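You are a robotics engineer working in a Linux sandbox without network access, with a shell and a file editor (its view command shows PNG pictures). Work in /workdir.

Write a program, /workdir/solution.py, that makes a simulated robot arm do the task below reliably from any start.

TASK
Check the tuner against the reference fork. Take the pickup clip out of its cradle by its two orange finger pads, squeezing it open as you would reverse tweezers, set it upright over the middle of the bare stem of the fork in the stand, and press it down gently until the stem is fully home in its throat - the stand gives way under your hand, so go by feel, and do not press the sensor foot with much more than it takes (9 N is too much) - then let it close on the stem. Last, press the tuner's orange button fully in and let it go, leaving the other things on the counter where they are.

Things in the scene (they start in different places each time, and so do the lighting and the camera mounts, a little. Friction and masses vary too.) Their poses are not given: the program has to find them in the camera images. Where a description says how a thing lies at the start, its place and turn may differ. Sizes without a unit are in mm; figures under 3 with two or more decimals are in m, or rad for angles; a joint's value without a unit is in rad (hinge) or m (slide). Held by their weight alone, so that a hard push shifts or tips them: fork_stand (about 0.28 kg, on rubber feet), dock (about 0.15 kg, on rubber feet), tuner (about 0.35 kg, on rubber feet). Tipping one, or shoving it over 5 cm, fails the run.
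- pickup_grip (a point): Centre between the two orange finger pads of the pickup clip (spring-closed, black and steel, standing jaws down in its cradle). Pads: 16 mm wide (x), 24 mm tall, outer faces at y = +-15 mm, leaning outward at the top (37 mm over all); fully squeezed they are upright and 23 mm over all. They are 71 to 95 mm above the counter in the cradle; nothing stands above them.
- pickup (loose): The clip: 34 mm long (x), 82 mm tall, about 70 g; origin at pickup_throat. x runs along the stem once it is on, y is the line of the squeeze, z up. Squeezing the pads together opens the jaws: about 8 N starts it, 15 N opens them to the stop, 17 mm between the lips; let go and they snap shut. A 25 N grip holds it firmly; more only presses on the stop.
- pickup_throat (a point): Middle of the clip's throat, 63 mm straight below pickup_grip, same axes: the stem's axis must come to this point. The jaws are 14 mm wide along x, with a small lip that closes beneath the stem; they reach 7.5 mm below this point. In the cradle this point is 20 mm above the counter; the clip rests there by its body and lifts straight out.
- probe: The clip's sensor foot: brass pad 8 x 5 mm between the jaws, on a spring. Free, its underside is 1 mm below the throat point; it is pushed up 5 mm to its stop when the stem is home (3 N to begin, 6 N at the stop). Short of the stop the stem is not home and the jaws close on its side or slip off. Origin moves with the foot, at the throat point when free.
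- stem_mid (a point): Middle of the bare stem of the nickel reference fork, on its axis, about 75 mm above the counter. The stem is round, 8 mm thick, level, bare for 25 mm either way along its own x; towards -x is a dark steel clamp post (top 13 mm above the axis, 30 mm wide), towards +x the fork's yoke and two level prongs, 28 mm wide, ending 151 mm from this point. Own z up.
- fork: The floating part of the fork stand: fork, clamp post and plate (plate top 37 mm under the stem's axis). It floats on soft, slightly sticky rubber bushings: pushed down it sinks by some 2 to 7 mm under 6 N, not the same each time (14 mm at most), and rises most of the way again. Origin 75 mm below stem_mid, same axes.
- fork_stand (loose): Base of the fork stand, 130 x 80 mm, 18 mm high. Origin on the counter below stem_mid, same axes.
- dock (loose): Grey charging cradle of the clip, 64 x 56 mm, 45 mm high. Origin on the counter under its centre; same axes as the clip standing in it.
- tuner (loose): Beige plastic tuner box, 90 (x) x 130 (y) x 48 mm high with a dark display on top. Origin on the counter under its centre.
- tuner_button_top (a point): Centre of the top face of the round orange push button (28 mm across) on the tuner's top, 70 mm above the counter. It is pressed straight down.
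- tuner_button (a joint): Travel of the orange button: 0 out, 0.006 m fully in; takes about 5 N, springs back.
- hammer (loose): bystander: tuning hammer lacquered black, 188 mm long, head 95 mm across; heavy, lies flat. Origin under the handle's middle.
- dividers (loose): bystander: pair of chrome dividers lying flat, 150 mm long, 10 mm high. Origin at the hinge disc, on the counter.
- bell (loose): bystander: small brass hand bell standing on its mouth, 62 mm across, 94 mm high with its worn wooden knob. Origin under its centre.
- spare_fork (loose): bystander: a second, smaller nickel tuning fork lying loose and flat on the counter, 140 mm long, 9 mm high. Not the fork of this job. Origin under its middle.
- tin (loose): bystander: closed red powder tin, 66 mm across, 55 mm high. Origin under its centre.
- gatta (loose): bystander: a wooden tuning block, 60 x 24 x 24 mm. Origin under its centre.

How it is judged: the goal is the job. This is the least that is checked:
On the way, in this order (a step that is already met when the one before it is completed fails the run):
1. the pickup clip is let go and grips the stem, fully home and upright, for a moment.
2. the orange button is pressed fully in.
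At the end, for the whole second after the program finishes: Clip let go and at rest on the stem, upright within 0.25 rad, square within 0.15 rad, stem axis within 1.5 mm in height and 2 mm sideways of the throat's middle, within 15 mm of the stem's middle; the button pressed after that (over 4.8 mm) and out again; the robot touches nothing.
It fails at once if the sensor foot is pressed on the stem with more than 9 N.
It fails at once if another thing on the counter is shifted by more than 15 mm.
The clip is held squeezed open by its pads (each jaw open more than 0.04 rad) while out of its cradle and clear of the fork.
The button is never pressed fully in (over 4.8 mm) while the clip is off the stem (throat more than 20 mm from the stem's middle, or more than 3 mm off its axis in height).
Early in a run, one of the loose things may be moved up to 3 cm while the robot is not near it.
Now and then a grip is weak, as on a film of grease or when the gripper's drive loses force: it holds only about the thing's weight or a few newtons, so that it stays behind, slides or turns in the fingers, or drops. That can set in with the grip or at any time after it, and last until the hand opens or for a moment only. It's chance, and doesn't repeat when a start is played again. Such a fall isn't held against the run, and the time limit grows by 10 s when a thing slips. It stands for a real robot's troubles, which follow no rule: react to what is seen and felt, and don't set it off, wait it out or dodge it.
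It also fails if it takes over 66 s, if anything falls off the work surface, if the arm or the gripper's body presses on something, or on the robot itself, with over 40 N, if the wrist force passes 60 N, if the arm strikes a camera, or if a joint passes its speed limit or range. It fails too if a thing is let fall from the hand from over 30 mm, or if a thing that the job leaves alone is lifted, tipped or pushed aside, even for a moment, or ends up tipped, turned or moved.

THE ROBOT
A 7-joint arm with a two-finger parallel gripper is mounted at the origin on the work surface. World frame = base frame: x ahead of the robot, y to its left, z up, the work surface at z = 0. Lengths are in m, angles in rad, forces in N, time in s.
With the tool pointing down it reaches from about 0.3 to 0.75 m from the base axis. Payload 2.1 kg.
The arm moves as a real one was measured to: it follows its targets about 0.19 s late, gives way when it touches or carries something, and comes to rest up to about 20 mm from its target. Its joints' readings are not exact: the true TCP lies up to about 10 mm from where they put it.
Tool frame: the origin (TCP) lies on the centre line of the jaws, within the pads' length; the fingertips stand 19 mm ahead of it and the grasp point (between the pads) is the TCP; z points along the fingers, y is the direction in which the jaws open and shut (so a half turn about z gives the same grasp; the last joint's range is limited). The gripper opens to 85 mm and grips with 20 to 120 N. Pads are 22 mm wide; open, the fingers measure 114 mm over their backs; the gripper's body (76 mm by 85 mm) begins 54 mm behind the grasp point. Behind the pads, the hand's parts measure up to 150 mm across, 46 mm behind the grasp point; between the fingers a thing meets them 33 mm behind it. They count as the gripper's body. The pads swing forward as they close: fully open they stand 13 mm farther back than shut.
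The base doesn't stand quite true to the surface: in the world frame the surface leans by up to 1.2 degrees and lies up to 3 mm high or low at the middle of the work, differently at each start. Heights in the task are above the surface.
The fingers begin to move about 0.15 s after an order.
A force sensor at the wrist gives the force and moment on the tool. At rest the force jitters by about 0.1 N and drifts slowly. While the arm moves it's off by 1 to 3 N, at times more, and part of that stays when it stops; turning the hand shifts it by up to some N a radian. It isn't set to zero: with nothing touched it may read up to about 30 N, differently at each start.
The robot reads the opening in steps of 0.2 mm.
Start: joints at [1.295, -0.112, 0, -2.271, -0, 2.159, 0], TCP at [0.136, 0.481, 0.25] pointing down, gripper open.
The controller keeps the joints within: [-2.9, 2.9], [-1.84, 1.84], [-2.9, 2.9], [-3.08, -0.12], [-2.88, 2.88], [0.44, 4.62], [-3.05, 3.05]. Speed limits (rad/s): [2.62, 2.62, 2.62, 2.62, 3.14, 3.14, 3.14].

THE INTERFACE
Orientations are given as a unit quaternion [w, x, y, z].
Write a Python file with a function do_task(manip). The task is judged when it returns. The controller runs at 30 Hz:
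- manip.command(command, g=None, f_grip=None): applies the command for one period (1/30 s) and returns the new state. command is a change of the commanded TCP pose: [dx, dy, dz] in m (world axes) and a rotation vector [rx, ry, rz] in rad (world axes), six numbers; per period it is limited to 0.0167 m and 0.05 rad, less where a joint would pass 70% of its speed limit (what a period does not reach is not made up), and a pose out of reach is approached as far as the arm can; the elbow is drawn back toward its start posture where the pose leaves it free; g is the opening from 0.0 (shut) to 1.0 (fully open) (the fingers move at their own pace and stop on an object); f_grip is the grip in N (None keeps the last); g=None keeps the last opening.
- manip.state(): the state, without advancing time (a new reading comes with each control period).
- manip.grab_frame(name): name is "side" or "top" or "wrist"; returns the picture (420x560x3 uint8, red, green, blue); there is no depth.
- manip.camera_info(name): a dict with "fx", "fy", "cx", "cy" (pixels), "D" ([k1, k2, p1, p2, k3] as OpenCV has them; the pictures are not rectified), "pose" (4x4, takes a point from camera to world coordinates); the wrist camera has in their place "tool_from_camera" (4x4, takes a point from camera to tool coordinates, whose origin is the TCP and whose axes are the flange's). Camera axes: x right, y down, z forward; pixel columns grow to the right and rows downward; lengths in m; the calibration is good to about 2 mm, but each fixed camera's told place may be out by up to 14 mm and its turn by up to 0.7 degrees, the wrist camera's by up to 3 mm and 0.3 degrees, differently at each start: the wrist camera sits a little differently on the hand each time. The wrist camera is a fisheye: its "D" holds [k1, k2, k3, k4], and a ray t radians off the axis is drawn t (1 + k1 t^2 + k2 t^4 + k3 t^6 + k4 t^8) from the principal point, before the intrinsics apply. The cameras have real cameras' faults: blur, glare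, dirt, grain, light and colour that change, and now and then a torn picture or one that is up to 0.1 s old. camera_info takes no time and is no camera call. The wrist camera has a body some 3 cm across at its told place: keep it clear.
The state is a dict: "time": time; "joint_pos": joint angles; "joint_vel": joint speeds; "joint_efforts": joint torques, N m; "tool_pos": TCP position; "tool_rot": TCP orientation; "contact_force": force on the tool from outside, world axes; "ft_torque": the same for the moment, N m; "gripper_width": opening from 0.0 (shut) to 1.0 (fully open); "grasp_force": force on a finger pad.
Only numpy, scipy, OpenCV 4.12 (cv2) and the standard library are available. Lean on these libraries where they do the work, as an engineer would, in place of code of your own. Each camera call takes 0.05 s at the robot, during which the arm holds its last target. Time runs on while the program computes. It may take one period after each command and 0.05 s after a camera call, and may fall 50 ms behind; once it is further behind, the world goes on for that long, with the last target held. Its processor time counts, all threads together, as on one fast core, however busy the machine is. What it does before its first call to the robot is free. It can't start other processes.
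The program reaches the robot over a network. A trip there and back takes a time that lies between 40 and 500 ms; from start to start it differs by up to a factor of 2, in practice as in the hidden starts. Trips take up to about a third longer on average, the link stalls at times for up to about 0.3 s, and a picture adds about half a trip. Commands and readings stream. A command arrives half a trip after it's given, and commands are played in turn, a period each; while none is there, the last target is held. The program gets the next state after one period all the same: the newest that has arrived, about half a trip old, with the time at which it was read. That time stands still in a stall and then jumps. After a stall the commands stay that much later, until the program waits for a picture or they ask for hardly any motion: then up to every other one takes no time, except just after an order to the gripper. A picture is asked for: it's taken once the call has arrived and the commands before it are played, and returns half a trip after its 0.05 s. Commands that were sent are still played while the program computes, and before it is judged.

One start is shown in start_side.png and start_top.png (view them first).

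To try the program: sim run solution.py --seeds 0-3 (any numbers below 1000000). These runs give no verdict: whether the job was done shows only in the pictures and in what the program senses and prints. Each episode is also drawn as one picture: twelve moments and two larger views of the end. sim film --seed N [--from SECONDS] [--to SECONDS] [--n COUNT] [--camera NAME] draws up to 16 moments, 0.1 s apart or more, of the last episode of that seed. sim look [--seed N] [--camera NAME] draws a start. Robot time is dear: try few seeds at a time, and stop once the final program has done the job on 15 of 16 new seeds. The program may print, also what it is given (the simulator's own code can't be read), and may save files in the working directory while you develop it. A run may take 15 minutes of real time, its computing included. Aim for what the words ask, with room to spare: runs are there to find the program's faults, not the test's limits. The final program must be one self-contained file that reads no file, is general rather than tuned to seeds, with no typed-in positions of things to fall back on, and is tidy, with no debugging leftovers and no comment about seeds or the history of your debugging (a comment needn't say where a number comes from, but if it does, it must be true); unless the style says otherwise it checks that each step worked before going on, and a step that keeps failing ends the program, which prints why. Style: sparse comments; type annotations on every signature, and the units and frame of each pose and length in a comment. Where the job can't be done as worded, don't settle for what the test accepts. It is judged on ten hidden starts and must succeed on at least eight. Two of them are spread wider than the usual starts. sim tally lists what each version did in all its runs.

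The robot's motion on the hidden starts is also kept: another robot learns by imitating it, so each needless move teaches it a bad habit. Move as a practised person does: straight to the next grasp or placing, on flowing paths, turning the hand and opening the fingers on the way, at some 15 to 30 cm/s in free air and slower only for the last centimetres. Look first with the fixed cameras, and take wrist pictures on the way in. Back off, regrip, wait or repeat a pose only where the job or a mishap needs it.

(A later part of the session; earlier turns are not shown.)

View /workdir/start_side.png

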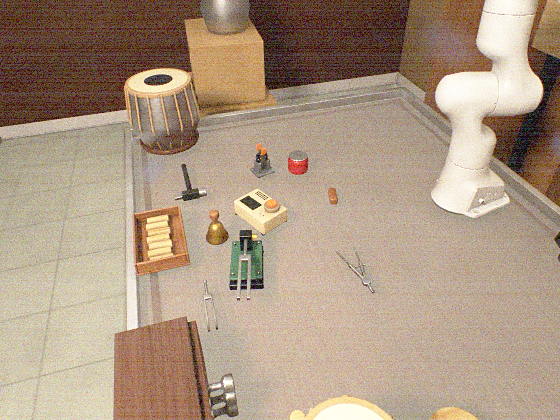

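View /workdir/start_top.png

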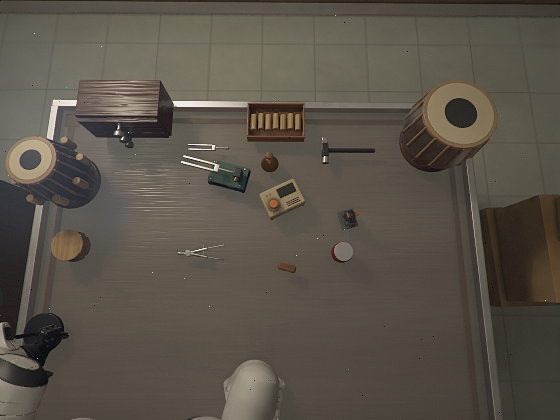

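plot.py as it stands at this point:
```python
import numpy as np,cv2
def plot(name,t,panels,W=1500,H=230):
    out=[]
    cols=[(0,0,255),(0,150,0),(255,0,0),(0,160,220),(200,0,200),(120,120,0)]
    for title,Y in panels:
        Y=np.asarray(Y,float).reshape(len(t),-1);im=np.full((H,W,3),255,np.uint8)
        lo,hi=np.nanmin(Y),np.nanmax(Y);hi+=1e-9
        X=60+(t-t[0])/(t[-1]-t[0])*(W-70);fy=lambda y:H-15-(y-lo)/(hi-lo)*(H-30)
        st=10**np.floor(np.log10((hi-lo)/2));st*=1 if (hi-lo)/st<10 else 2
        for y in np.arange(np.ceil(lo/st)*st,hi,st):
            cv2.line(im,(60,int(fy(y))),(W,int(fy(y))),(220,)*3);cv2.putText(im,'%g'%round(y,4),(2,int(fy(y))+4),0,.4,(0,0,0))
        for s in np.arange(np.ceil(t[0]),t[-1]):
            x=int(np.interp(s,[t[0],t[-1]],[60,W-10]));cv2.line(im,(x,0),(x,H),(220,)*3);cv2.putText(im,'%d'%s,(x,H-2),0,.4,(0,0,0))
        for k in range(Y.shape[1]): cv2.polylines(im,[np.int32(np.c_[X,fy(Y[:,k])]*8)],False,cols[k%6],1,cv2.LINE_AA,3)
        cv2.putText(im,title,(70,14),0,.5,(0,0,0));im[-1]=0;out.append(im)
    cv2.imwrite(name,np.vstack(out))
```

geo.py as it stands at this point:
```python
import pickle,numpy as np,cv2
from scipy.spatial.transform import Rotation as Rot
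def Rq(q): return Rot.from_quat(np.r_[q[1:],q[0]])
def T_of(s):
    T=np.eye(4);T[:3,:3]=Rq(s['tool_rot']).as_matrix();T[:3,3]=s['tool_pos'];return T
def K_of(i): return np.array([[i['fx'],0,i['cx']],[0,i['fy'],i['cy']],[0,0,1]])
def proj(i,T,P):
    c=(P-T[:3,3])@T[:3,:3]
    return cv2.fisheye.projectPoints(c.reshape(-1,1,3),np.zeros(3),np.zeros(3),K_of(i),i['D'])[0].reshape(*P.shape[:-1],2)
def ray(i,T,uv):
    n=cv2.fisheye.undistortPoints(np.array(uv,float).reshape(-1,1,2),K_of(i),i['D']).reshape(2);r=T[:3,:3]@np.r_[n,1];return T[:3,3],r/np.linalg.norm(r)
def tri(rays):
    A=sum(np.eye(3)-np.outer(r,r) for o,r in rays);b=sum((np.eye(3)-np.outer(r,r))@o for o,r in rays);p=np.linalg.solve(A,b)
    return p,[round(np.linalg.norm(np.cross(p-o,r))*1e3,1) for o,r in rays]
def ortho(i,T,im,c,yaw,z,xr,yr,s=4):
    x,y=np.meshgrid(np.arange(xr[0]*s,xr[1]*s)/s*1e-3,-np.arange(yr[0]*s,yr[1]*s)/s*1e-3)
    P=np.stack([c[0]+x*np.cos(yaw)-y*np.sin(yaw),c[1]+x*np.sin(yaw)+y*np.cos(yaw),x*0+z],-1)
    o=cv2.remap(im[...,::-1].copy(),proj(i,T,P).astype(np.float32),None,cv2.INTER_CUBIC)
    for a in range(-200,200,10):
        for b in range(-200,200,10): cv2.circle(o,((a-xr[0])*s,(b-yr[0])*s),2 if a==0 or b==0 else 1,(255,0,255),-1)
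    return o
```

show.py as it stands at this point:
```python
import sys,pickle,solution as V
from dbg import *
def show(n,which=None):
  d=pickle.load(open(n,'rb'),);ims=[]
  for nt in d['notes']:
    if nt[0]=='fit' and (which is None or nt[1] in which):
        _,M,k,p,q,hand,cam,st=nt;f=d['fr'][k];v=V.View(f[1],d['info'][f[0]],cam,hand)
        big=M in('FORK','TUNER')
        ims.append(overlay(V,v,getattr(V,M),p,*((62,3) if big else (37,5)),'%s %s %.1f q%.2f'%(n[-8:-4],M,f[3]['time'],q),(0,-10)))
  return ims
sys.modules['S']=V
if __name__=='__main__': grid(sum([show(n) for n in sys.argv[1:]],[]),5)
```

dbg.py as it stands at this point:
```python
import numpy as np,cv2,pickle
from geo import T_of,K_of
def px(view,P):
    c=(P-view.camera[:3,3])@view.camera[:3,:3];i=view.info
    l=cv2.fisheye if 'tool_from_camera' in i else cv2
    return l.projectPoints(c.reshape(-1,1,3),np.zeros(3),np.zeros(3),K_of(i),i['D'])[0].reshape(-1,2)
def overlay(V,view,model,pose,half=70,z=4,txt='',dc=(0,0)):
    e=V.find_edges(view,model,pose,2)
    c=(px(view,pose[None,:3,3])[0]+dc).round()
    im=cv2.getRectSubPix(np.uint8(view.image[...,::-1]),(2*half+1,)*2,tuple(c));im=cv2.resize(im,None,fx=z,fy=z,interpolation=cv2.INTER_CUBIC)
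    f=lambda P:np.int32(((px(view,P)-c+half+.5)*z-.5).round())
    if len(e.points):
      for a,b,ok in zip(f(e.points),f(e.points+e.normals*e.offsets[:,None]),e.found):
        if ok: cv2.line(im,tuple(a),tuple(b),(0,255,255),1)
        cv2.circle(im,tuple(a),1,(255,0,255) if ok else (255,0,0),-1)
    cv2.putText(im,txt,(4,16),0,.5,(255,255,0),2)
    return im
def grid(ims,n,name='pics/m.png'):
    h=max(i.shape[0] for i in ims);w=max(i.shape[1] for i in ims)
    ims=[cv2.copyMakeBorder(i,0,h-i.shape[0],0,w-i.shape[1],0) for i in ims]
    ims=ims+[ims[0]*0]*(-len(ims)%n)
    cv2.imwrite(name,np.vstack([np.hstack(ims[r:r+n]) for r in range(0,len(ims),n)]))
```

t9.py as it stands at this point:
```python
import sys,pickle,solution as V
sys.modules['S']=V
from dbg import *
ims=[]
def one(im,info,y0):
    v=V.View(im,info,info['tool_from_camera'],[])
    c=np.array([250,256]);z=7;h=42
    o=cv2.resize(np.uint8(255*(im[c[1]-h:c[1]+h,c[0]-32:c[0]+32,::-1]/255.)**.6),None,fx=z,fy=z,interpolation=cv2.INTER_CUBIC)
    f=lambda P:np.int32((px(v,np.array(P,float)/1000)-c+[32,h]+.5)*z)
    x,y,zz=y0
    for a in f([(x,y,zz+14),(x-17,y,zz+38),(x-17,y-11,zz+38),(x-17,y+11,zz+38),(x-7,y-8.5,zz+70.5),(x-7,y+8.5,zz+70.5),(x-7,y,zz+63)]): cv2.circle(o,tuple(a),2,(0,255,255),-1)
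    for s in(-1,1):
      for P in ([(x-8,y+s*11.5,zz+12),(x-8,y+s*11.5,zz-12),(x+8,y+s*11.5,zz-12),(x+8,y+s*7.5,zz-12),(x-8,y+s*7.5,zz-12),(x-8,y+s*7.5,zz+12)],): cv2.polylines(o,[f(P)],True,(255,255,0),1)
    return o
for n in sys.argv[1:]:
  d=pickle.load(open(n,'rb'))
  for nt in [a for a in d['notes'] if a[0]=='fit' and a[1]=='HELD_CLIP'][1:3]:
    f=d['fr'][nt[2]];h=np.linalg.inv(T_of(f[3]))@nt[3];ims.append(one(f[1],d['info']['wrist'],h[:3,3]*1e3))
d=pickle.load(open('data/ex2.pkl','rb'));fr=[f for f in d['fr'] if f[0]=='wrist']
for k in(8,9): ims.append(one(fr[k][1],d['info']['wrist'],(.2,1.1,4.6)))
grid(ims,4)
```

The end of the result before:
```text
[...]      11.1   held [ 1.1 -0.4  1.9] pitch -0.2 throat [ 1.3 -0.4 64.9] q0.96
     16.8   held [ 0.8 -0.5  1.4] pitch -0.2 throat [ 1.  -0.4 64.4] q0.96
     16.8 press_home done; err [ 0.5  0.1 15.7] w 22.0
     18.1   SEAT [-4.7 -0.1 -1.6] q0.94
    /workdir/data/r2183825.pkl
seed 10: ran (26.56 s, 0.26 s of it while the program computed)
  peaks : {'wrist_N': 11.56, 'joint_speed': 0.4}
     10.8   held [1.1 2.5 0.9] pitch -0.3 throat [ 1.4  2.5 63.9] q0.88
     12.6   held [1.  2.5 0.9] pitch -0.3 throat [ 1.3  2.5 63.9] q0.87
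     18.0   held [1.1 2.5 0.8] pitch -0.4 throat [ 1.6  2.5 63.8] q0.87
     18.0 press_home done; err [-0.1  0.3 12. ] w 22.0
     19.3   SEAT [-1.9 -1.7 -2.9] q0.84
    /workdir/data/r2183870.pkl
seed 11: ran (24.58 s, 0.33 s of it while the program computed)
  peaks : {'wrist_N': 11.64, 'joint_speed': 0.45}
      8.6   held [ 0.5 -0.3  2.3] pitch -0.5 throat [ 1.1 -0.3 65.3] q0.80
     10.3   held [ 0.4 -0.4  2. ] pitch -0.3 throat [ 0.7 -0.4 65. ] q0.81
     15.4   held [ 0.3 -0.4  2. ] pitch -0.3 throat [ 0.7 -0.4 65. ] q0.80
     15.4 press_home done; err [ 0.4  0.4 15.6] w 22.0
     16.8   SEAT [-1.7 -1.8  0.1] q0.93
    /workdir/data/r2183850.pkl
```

```bash
cd /workdir; grep -A24 -E "^seed (4|6): ran" out_4-11.txt | grep -E "FORK|seed"; cat > pp.py <<'E'
import pickle,sys,numpy as np,solution as V
sys.modules['S']=V
from plot import plot
from geo import T_of
A=[]
for n in sys.argv[1:]:
    d=pickle.load(open(n,'rb'));L=d['log'];N=d['notes']
    for i,nt in enumerate(N):
        if nt[0]=='phase' and nt[1]=='press_home':
            fk=[a for a in N[:i] if a[0]=='fit' and a[1]=='FORK'][-1][3];e=[a for a in N[i+1:] if a[0]=='phase'];e=e[0][2]+8 if e else len(L)
            l=L[nt[2]:e];P=np.array([(T_of(x[0])@np.r_[l[2][4][1],1])[:3] for x in l]);F=np.array([x[0]['contact_force'] for x in l]);F=(F-F[:10].mean(0))@fk[:3,:3]
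            A.append(np.c_[V.apply(np.linalg.inv(fk),P)*1e3,F,[x[0]['grasp_force'] for x in l],[x[0]['gripper_width']*85 for x in l]])
A=np.vstack(A);plot('pics/p.png',np.arange(len(A))/30,[('x,y in fork',np.clip(A[:,:2],-7,7)),('z',A[:,2]),('F',A[:,3:6]),('grasp,w',np.clip(A[:,6:],0,40))],W=1900,H=260)
E
python3 pp.py data/r2183068.pkl data/r2183058.pkl data/r2183167.pkl data/r2183168.pkl data/r2183801.pkl data/r2183870.pkl; python3 - <<'E'
from show import *
ims=show('data/r2183068.pkl')[3:]+show('data/r2183058.pkl')[3:]
grid(ims,5)
E
```

View /workdir/pics/p.png

View /workdir/pics/m.png

```text
seed 4: ran (23.24 s, 0.2 s of it while the program computed)
     11.9   match FORK [ 27. -12.   0.] 0.78
     11.9   fit FORK [531.6  71.3  76.7] 64.7 q0.94 tip in it [14.4 14.1 85.6]
     13.6   match FORK [-2. -2.  0.] 0.58
     13.6   fit FORK [530.6  69.2  77.5] 63.6 q0.92 tip in it [ 5.8  1.1 21.5]
     20.0   fit FORK [526.3  70.9  72.2] 63.6 q0.86 tip in it [ -4.5   0.8 -14.4]
     21.3   fit FORK [527.5  70.3  77.2] 63.5 q0.62 tip in it [-4.8 -3.1 94.3]
seed 6: ran (22.64 s, 0.22 s of it while the program computed)
     11.7   match FORK [36. -6.  0.] 0.66
     11.7   fit FORK [623.8 174.8  82.4] 83.6 q0.77 tip in it [13.  22.2 78.2]
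     13.5   match FORK [-2. -4.  0.] 0.52
     13.5   fit FORK [622.  172.2  83.1] 82.3 q0.80 tip in it [ 5.5 -2.  20. ]
     19.2   fit FORK [619.3 172.9  76.9] 81.9 q0.80 tip in it [-0.  -4.7 -1.3]
     20.6   fit FORK [620.3 172.3  79.5] 81.7 q0.60 tip in it [ -5.3  -1.8 103. ]
```

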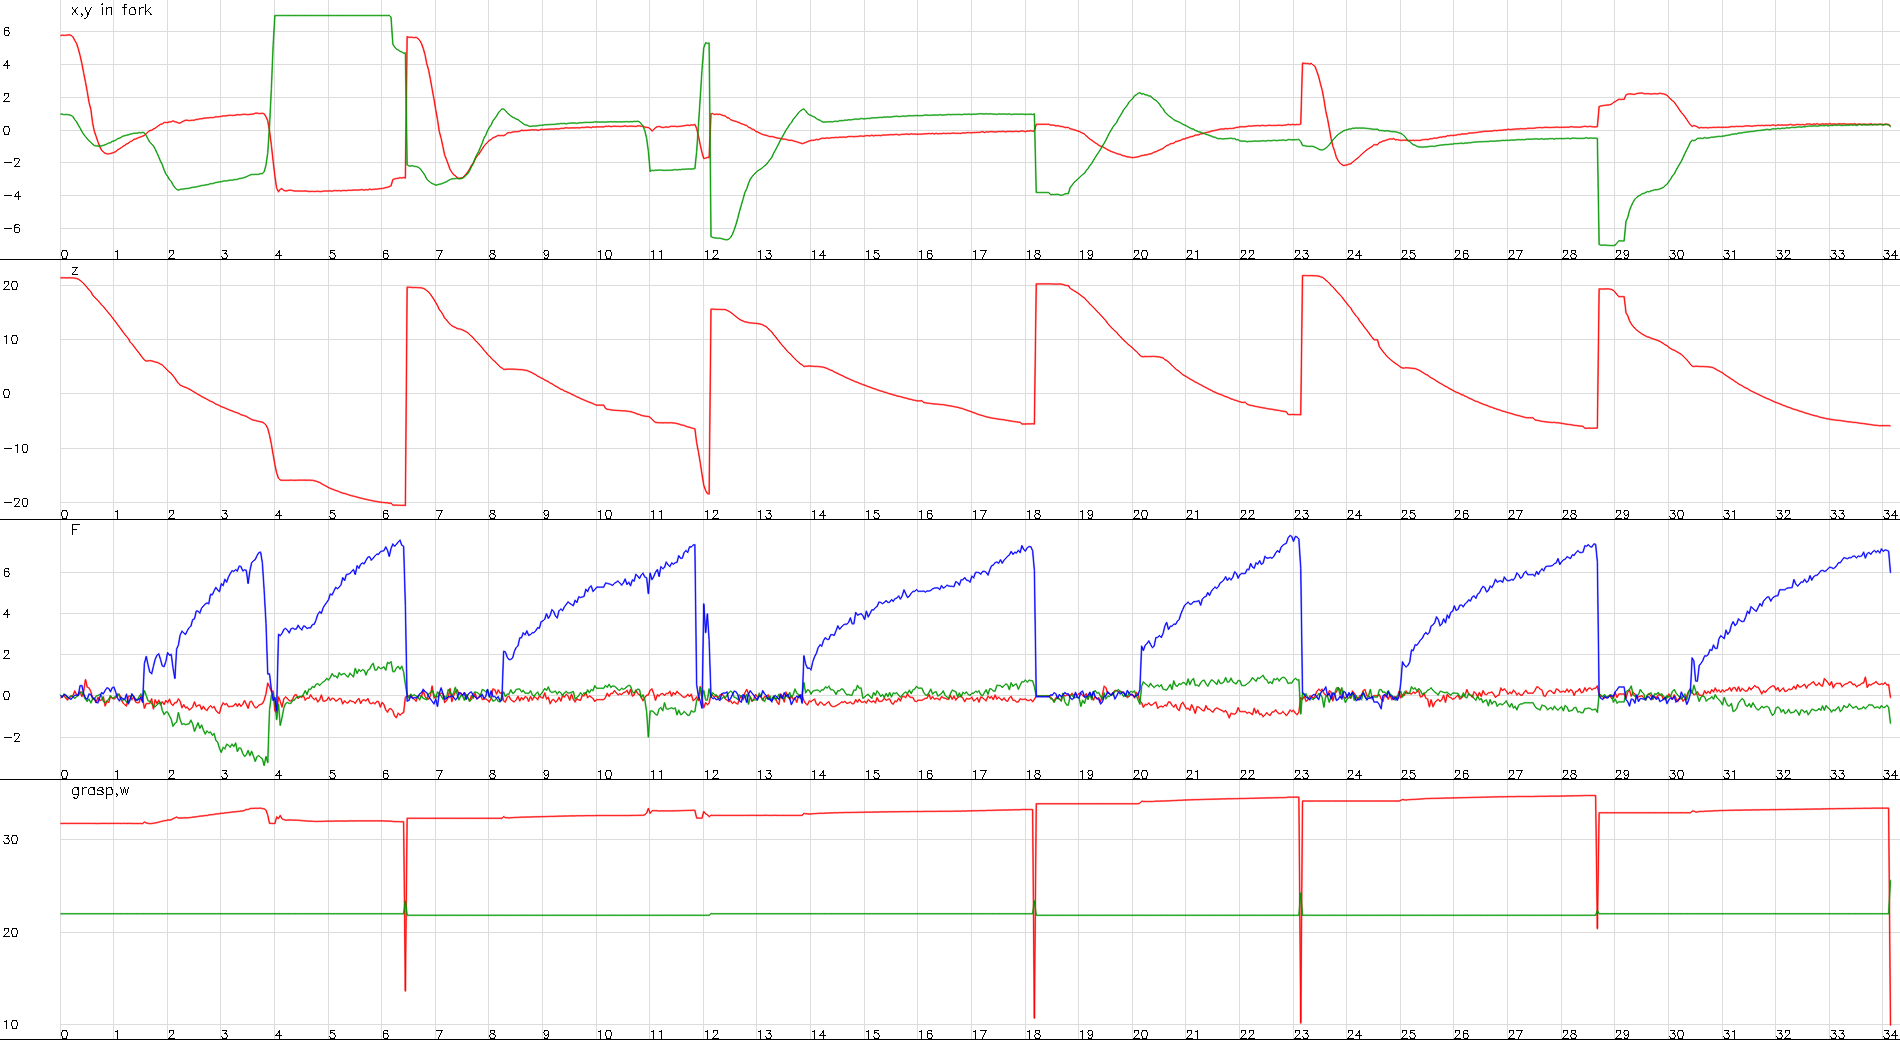

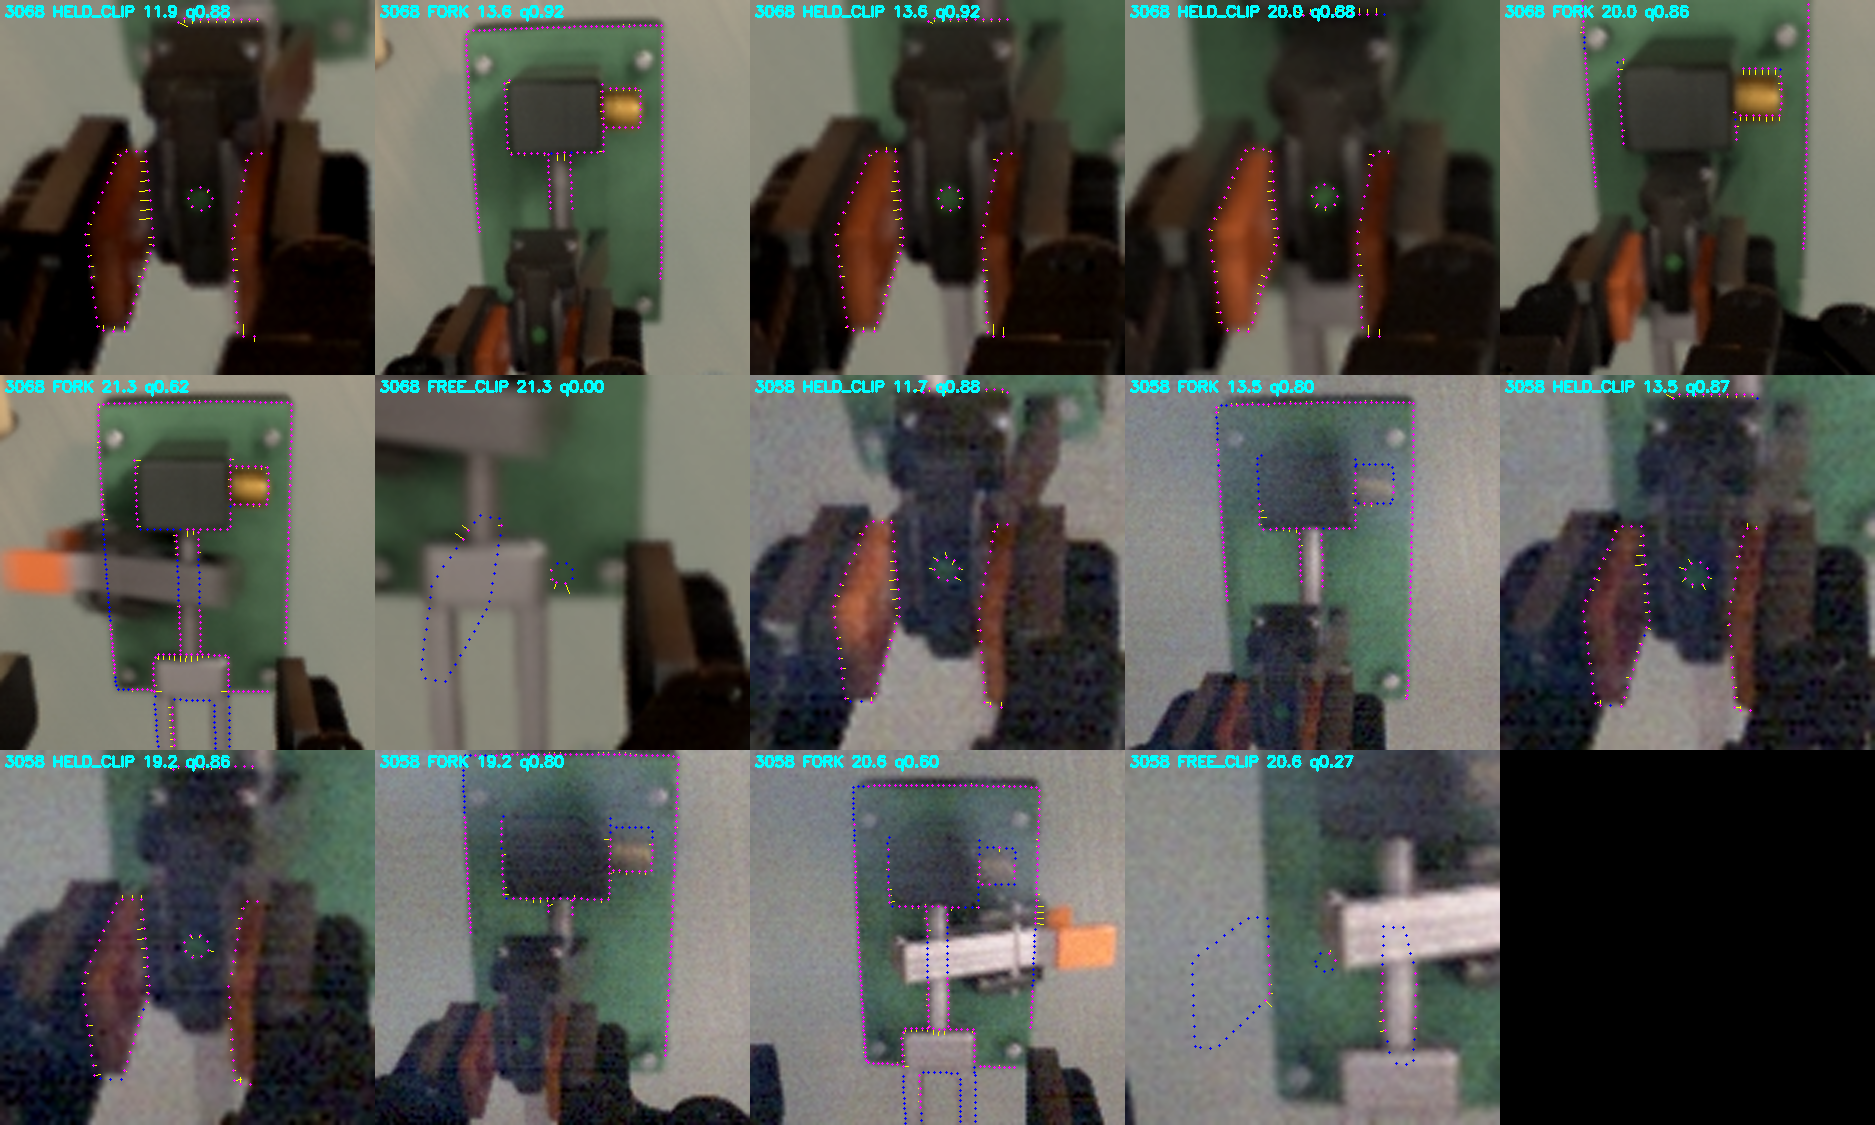

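```bash
cd /workdir; cat > tab.py <<'E'
import pickle,sys,numpy as np,solution as V
sys.modules['S']=V
from geo import T_of,Rot
np.set_printoptions(precision=1,suppress=True,linewidth=220,sign=' ')
for n in sys.argv[1:]:
    d=pickle.load(open(n,'rb'));L=d['log'];N=[a for a in d['notes'] if a[0]=='fit' and a[1]=='FORK']
    if len(N)<3: continue
    ref=N[1][3];o=V.outward(ref[:3,3]);B=np.array([o,np.cross(V.UP,o),V.UP]);print(n,'r %.2f'%np.linalg.norm(ref[:2,3]),'rel yaw %.0f'%np.degrees(V.wrist_yaw(V.yaw_of(ref),ref[:3,3])))
    q0=d['fr'][N[1][2]][3]['joint_pos']
    for a in N:
        f=d['fr'][a[2]];tp=lambda s:(T_of(s)@[0,0,.063,1])[:3]
        print('   t%.1f'%f[3]['time'],'shift',B@(a[3]-ref)[:3,3]*1e3,'tilt',B@Rot.from_matrix(a[3][:3,:3]@ref[:3,:3].T).as_rotvec(degrees=True),'moved in grab',B@(tp(f[3])-tp(f[2]))*1e3,'dt%.2f'%(f[3]['time']-f[2]['time']),'dq',np.degrees(f[3]['joint_pos']-q0),'tool tilt',B@np.degrees(T_of(f[3])[:3,2]*V.LEVEL))
E
python3 tab.py $(grep -o 'data/r[0-9]*.pkl' out_4-11.txt) data/r21815{34,38}.pkl
```

```text
data/r2183068.pkl r 0.54 rel yaw 56
   t11.9 shift [ 1.2  1.9 -0.7] tilt [ 0.6 -0.2  1. ] moved in grab [-1.  14.5 -2. ] dt0.21 dq [-3.2 -5.6  5.1  2.8  0.7 -8.5  6.7] tool tilt [-1.2  0.9  0. ]
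   t13.6 shift [ 0.  0.  0.] tilt [ 0.  0.  0.] moved in grab [ 0.2 -0.3 -0.3] dt0.20 dq [ 0.  0.  0.  0.  0.  0.  0.] tool tilt [-1.  1.  0.]
   t20.0 shift [-4.   2.2 -5.3] tilt [ 0.9 -0.4 -0.1] moved in grab [ 1.4 -0.6 -0.3] dt0.21 dq [ 5.9  2.5 -6.4 -4.2 -0.   7.5 -0.8] tool tilt [-0.2  0.2  0. ]
   t21.3 shift [-3.   1.4 -0.3] tilt [ 0.   0.1 -0.1] moved in grab [-1.2  0.  12.8] dt0.21 dq [ 6.2 -2.5 -6.5 -2.4 -0.   1.7 -0.8] tool tilt [ 0.7  0.1  0. ]
data/r2183167.pkl r 0.64 rel yaw 64
   t9.8 shift [ 0.7 -2.  -0.7] tilt [ 0.4 -0.2  1.8] moved in grab [ 9.  15.1 -4.3] dt0.21 dq [-2.8 -0.5  2.8  8.5  0.  -7.4  4.1] tool tilt [ 0.7  1.   0. ]
   t11.4 shift [ 0.  0.  0.] tilt [ 0.  0.  0.] moved in grab [ 0.1 -0.7 -0.7] dt0.21 dq [ 0.  0.  0.  0.  0.  0.  0.] tool tilt [-1.1  0.1  0. ]
   t17.5 shift [-0.9  1.2 -4.9] tilt [ 0.5 -0.1 -0.1] moved in grab [ 0.  -0.  -0.3] dt0.28 dq [ 4.9 -0.3 -5.3 -3.9  2.4  4.7 -1.3] tool tilt [-0.2 -0.2  0. ]
   t18.8 shift [-0.6 -0.2 -1.2] tilt [-0.  -0.1  0.1] moved in grab [-0.6  0.1 10.6] dt0.21 dq [ 5.1 -4.1 -5.5 -2.1  2.4  0.1 -1.4] tool tilt [ 0.8 -0.3  0. ]
data/r2183058.pkl r 0.65 rel yaw 67
   t11.7 shift [ 2.5  2.  -0.6] tilt [ 1.1  0.2  1.3] moved in grab [ 6.8 15.9 -4.2] dt0.23 dq [-3.3 -7.7  5.1 -3.8  0.  -2.4 11.2] tool tilt [ 0.7  1.1  0. ]
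   t13.5 shift [ 0.  0.  0.] tilt [ 0.  0.  0.] moved in grab [-1.  -1.3 -6.5] dt0.37 dq [ 0.  0.  0.  0.  0.  0.  0.] tool tilt [-1.   0.7  0. ]
   t19.2 shift [-2.4  1.3 -6.2] tilt [ 0.4  0.6 -0.4] moved in grab [-0.4  0.1 -1.5] dt0.32 dq [ 5.9  0.5 -6.8 -3.7  2.1  5.7 -1.8] tool tilt [ 0.3 -0.3  0. ]
   t20.6 shift [-1.6  0.6 -3.5] tilt [-0.   0.6 -0.6] moved in grab [-0.8 -0.  26.7] dt0.49 dq [ 6.1 -3.4 -7.  -3.1  2.3  1.7 -1.9] tool tilt [ 0.7 -0.3  0. ]
data/r2183168.pkl r 0.61 rel yaw 69
   t9.8 shift [ 2.  -1.8 -0.8] tilt [ 0.5  0.1  1.2] moved in grab [ 5.1 14.9 -4.8] dt0.20 dq [-1.  -1.1  2.9  6.8  0.  -6.3  1.9] tool tilt [ 0.6  1.   0. ]
   t11.3 shift [ 0.  0.  0.] tilt [ 0.  0.  0.] moved in grab [ 0.1 -0.3 -0.5] dt0.20 dq [ 0.  0.  0.  0.  0.  0.  0.] tool tilt [-1.   0.4  0. ]
   t16.4 shift [-0.7  1.  -5. ] tilt [-0.1  0.2  0.3] moved in grab [-0.  -0.  -0.5] dt0.36 dq [ 3.7  1.1 -3.6 -2.4  0.4  4.3 -0. ] tool tilt [-0.4 -0.4  0. ]
   t17.7 shift [-0.2 -0.4  2.3] tilt [-0.1 -0.1 -0.3] moved in grab [-0.3  0.  12.4] dt0.21 dq [ 3.9 -3.  -3.8 -0.8  0.6 -0.4  0. ] tool tilt [ 0.7 -0.4  0. ]
data/r2183801.pkl r 0.56 rel yaw 87
   t11.8 shift [ 0.3  0.6  0.3] tilt [ 0.6  0.   1.2] moved in grab [ 1.1 22.7 -5.6] dt0.41 dq [-4.4 -7.3  4.2  0.   1.1 -7.   4.7] tool tilt [-0.9  1.   0. ]
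   t13.4 shift [ 0.  0.  0.] tilt [ 0.  0.  0.] moved in grab [ 0.1 -0.3 -0.7] dt0.22 dq [ 0.  0.  0.  0.  0.  0.  0.] tool tilt [-1.2  1.   0. ]
   t19.0 shift [-1.2  1.2 -5.8] tilt [ 0.1  0.  -0. ] moved in grab [-0.   0.  -0.3] dt0.33 dq [ 6.6  1.5 -6.7 -2.9  0.   5.9 -0.6] tool tilt [ 0.2 -0.2  0. ]
   t20.3 shift [-0.4 -0.  -2.4] tilt [-0.3  0.1 -0.4] moved in grab [-0.1 -0.  12.3] dt0.23 dq [ 6.9 -2.9 -7.1 -0.9  0.  -0.2 -0.6] tool tilt [ 0.6 -0.4  0. ]
data/r2183825.pkl r 0.59 rel yaw 94
   t9.7 shift [ 0.5 -2.3  3.7] tilt [ 1.2  0.5  1.4] moved in grab [-0.9  9.9 -3.8] dt0.16 dq [-2.1 -4.3  3.7  2.8  0.1 -6.5  7.2] tool tilt [-0.6  1.   0. ]
   t11.1 shift [ 0.  0.  0.] tilt [ 0.  0.  0.] moved in grab [ 0.3 -0.5 -0.1] dt0.16 dq [ 0.  0.  0.  0.  0.  0.  0.] tool tilt [-1.3  0.9  0. ]
   t16.8 shift [-1.2  1.6 -5.5] tilt [-0.1  0.1 -0. ] moved in grab [-0.  -0.  -0.1] dt0.16 dq [ 5.8  1.7 -5.7 -3.2  0.1  6.4 -0.3] tool tilt [ 0.1 -0.3  0. ]
   t18.1 shift [-0.4  0.5 -3.2] tilt [-0.8 -0.  -0.1] moved in grab [-0.2  0.1  8. ] dt0.16 dq [ 6.  -2.5 -6.  -1.3  0.3  0.7 -0.4] tool tilt [ 0.5 -0.4  0. ]
data/r2183870.pkl r 0.72 rel yaw 57
   t10.8 shift [ 3.6 -0.7  0.1] tilt [ 0.6  0.   0.5] moved in grab [12.3 15.4 -4. ] dt0.24 dq [-1.  -3.3  5.8  2.9 -2.1 -5.2  0.9] tool tilt [ 0.4  1.2  0. ]
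   t12.6 shift [ 0.  0.  0.] tilt [ 0.  0.  0.] moved in grab [ 0.2  0.4 -0.4] dt0.18 dq [ 0.  0.  0.  0.  0.  0.  0.] tool tilt [-0.8  0.1  0. ]
   t18.0 shift [-1.   0.9 -4.5] tilt [ 0.3  0.4 -0.2] moved in grab [ 0.  0. -0.] dt0.20 dq [ 2.4 -1.1 -3.1 -6.   2.2  6.3  0. ] tool tilt [ 0.5  0.2  0. ]
   t19.3 shift [ 0.2 -0.5  1.5] tilt [ 0.2  0.4 -0.4] moved in grab [ 0.5  0.   9.5] dt0.19 dq [ 2.5 -4.2 -3.2 -3.7  2.2  1.3  0. ] tool tilt [ 0.9  0.   0. ]
data/r2183850.pkl r 0.59 rel yaw 58
   t8.6 shift [-0.2 -3.3 -0.7] tilt [ 0.6  0.5  3. ] moved in grab [ 26.   -4.3 -11.4] dt0.23 dq [ 1.3 -3.7 -3.6  4.  -0.  -5.9  2.8] tool tilt [ 0.9 -0.8  0. ]
   t10.3 shift [ 0.  0.  0.] tilt [ 0.  0.  0.] moved in grab [ 0.1  0.3 -0.7] dt0.24 dq [ 0.  0.  0.  0.  0.  0.  0.] tool tilt [-1.  -0.3  0. ]
   t15.4 shift [-0.6  0.8 -6.5] tilt [ 0.1  0.1  0.1] moved in grab [-0.   0.  -0.2] dt0.24 dq [-2.   1.4  2.3 -2.8  0.   5.5  0. ] tool tilt [ 0.3  0.2  0. ]
   t16.8 shift [-0.1 -0.2 -3. ] tilt [-0.5 -0.   0.1] moved in grab [-0.2  0.3 13.1] dt0.24 dq [-2.1 -2.8  2.5 -0.8 -0.  -0.2  0. ] tool tilt [ 0.8  0.4  0. ]
data/r2181534.pkl r 0.54 rel yaw 113
   t10.4 shift [ 2.   1.   0.2] tilt [ 0.2  0.2  1.5] moved in grab [ 2.6 13.1 -3.5] dt0.22 dq [-1.2 -9.3  3.9 -1.9  0.8 -6.9  3.2] tool tilt [-1.   0.8  0. ]
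   t12.2 shift [ 0.  0.  0.] tilt [ 0.  0.  0.] moved in grab [ 0.2 -0.2 -0.3] dt0.22 dq [ 0.  0.  0.  0.  0.  0.  0.] tool tilt [-1.4  1.   0. ]
   t17.9 shift [-1.3  0.5 -0.3] tilt [-0.1 -0.5 -0.2] moved in grab [ 0.1 -0.1 -0.2] dt0.23 dq [ 2.7  0.8 -3.6 -2.1  0.   3.1 -1. ] tool tilt [-1.2  0.5  0. ]
   t23.4 shift [-0.7  1.  -2.4] tilt [-0.5 -0.3  0.3] moved in grab [ 0.  -0.1 -0.2] dt0.23 dq [ 3.7  1.5 -3.8 -0.9  0.   3.1 -1. ] tool tilt [-0.7  0.5  0. ]
   t30.1 shift [-1.5  0.8 -5.6] tilt [ 0.4  0.1  0.1] moved in grab [-0.  -0.  -0.2] dt0.23 dq [ 3.8  1.4 -4.1 -3.7  0.   6.7 -1. ] tool tilt [ 0.2  0.4  0. ]
   t31.5 shift [-0.6  0.1 -1.8] tilt [-0.5 -0.1 -0. ] moved in grab [-0.2  0.1 12.7] dt0.22 dq [ 3.9 -3.3 -4.1 -1.6 -0.   0.1 -1. ] tool tilt [ 0.4  0.4  0. ]
data/r2181538.pkl r 0.59 rel yaw 44
   t12.2 shift [ 1.2 -1.2  3.1] tilt [ 0.9 -0.1  0.2] moved in grab [ 7.6 11.6 -2.4] dt0.22 dq [-5.2 -3.1  6.3  3.3  0.  -4.8  5.8] tool tilt [ 0.9  1.   0. ]
   t13.6 shift [ 0.  0.  0.] tilt [ 0.  0.  0.] moved in grab [ 0.3 -0.8 -0.7] dt0.21 dq [ 0.  0.  0.  0.  0.  0.  0.] tool tilt [-0.9  0.5  0. ]
   t19.5 shift [-1.   1.4  1.6] tilt [ 0.1 -0.3 -0.2] moved in grab [ 0.2  0.3 -0.3] dt0.50 dq [ 9.7  0.4 -9.2 -2.1  1.5  3.  -0.7] tool tilt [-0.6 -0.6  0. ]
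   t24.7 shift [-0.8  0.6  0.3] tilt [ 0.2 -0.  -0.2] moved in grab [ 0.1  0.1 -0.1] dt0.19 dq [ 10.1   0.7 -10.7  -1.5   2.4   3.   -2.3] tool tilt [-0.4 -0.3  0. ]
   t31.0 shift [-1.5  1.5 -4.1] tilt [ 0.5 -0.   0.1] moved in grab [ 0.   0.  -0.2] dt0.23 dq [ 10.6   1.3 -10.7  -3.    2.4   5.5  -2.3] tool tilt [-0.1 -0.3  0. ]
   t32.4 shift [-0.3  0.2 -2. ] tilt [ 0.1 -0.  -0.1] moved in grab [-0.5 -0.1 11.4] dt0.21 dq [ 10.6  -2.9 -10.8  -1.2   2.4   0.4  -2.3] tool tilt [ 0.9 -0.4  0. ]
```

```bash
cd /workdir; cat > t9.py <<'E'
import sys,pickle,solution as V
sys.modules['S']=V
from dbg import *
ims=[]
for n in sys.argv[1:]:
  d=pickle.load(open(n,'rb'))
  H=[a for a in d['notes'] if a[0]=='fit' and a[1]=='HELD_CLIP'][1];Fk=[a for a in d['notes'] if a[0]=='fit' and a[1]=='FORK'][1]
  f=d['fr'][H[2]];v=V.View(f[1],d['info']['wrist'],H[6],[]);p=H[3]
  s=8;y,x=np.meshgrid(-np.arange(-22*s,24*s)/s*1e-3*-1,np.arange(-42*s,28*s)/s*1e-3)
  P=V.apply(p,np.dstack([x,y,x*0-.044]));o=cv2.remap(f[1][...,::-1].copy(),np.float32(px(v,P.reshape(-1,3)).reshape(*x.shape,2)),None,cv2.INTER_CUBIC).astype(float)
  o=np.uint8(255*(o/o.max()).clip(0,1)**.6)
  for yy in(-10,0,10,20): cv2.line(o,((22+yy)*s,0),((22+yy)*s,600),(0,255,255),1) if yy else None
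  def mark(T,Q,c):
    for q in Q:
      w=V.apply(np.linalg.inv(p),V.apply(T,np.array(q)/1e3));e=V.apply(np.linalg.inv(p),v.camera[:3,3]);w=e+(w-e)*(-.044-e[2])/(w-e)[2]
      cv2.circle(o,(int((w[1]*1e3+22)*s),int((w[0]*1e3+42)*s)),2,c,-1)
  mark(p,[(0,0,-12),(-17,0,-44)],(255,0,255));mark(Fk[3],[(x,y,0) for x in(-20,-15,-10,-5) for y in(-4,4)],(0,0,255))
  cv2.putText(o,n[-8:-4],(4,16),0,.6,(255,255,0),2);ims.append(o)
grid(ims,5)
E
python3 t9.py $(grep -o 'data/r[0-9]*.pkl' out_4-11.txt) data/r21815{34,38}.pkl
```

View /workdir/pics/m.png

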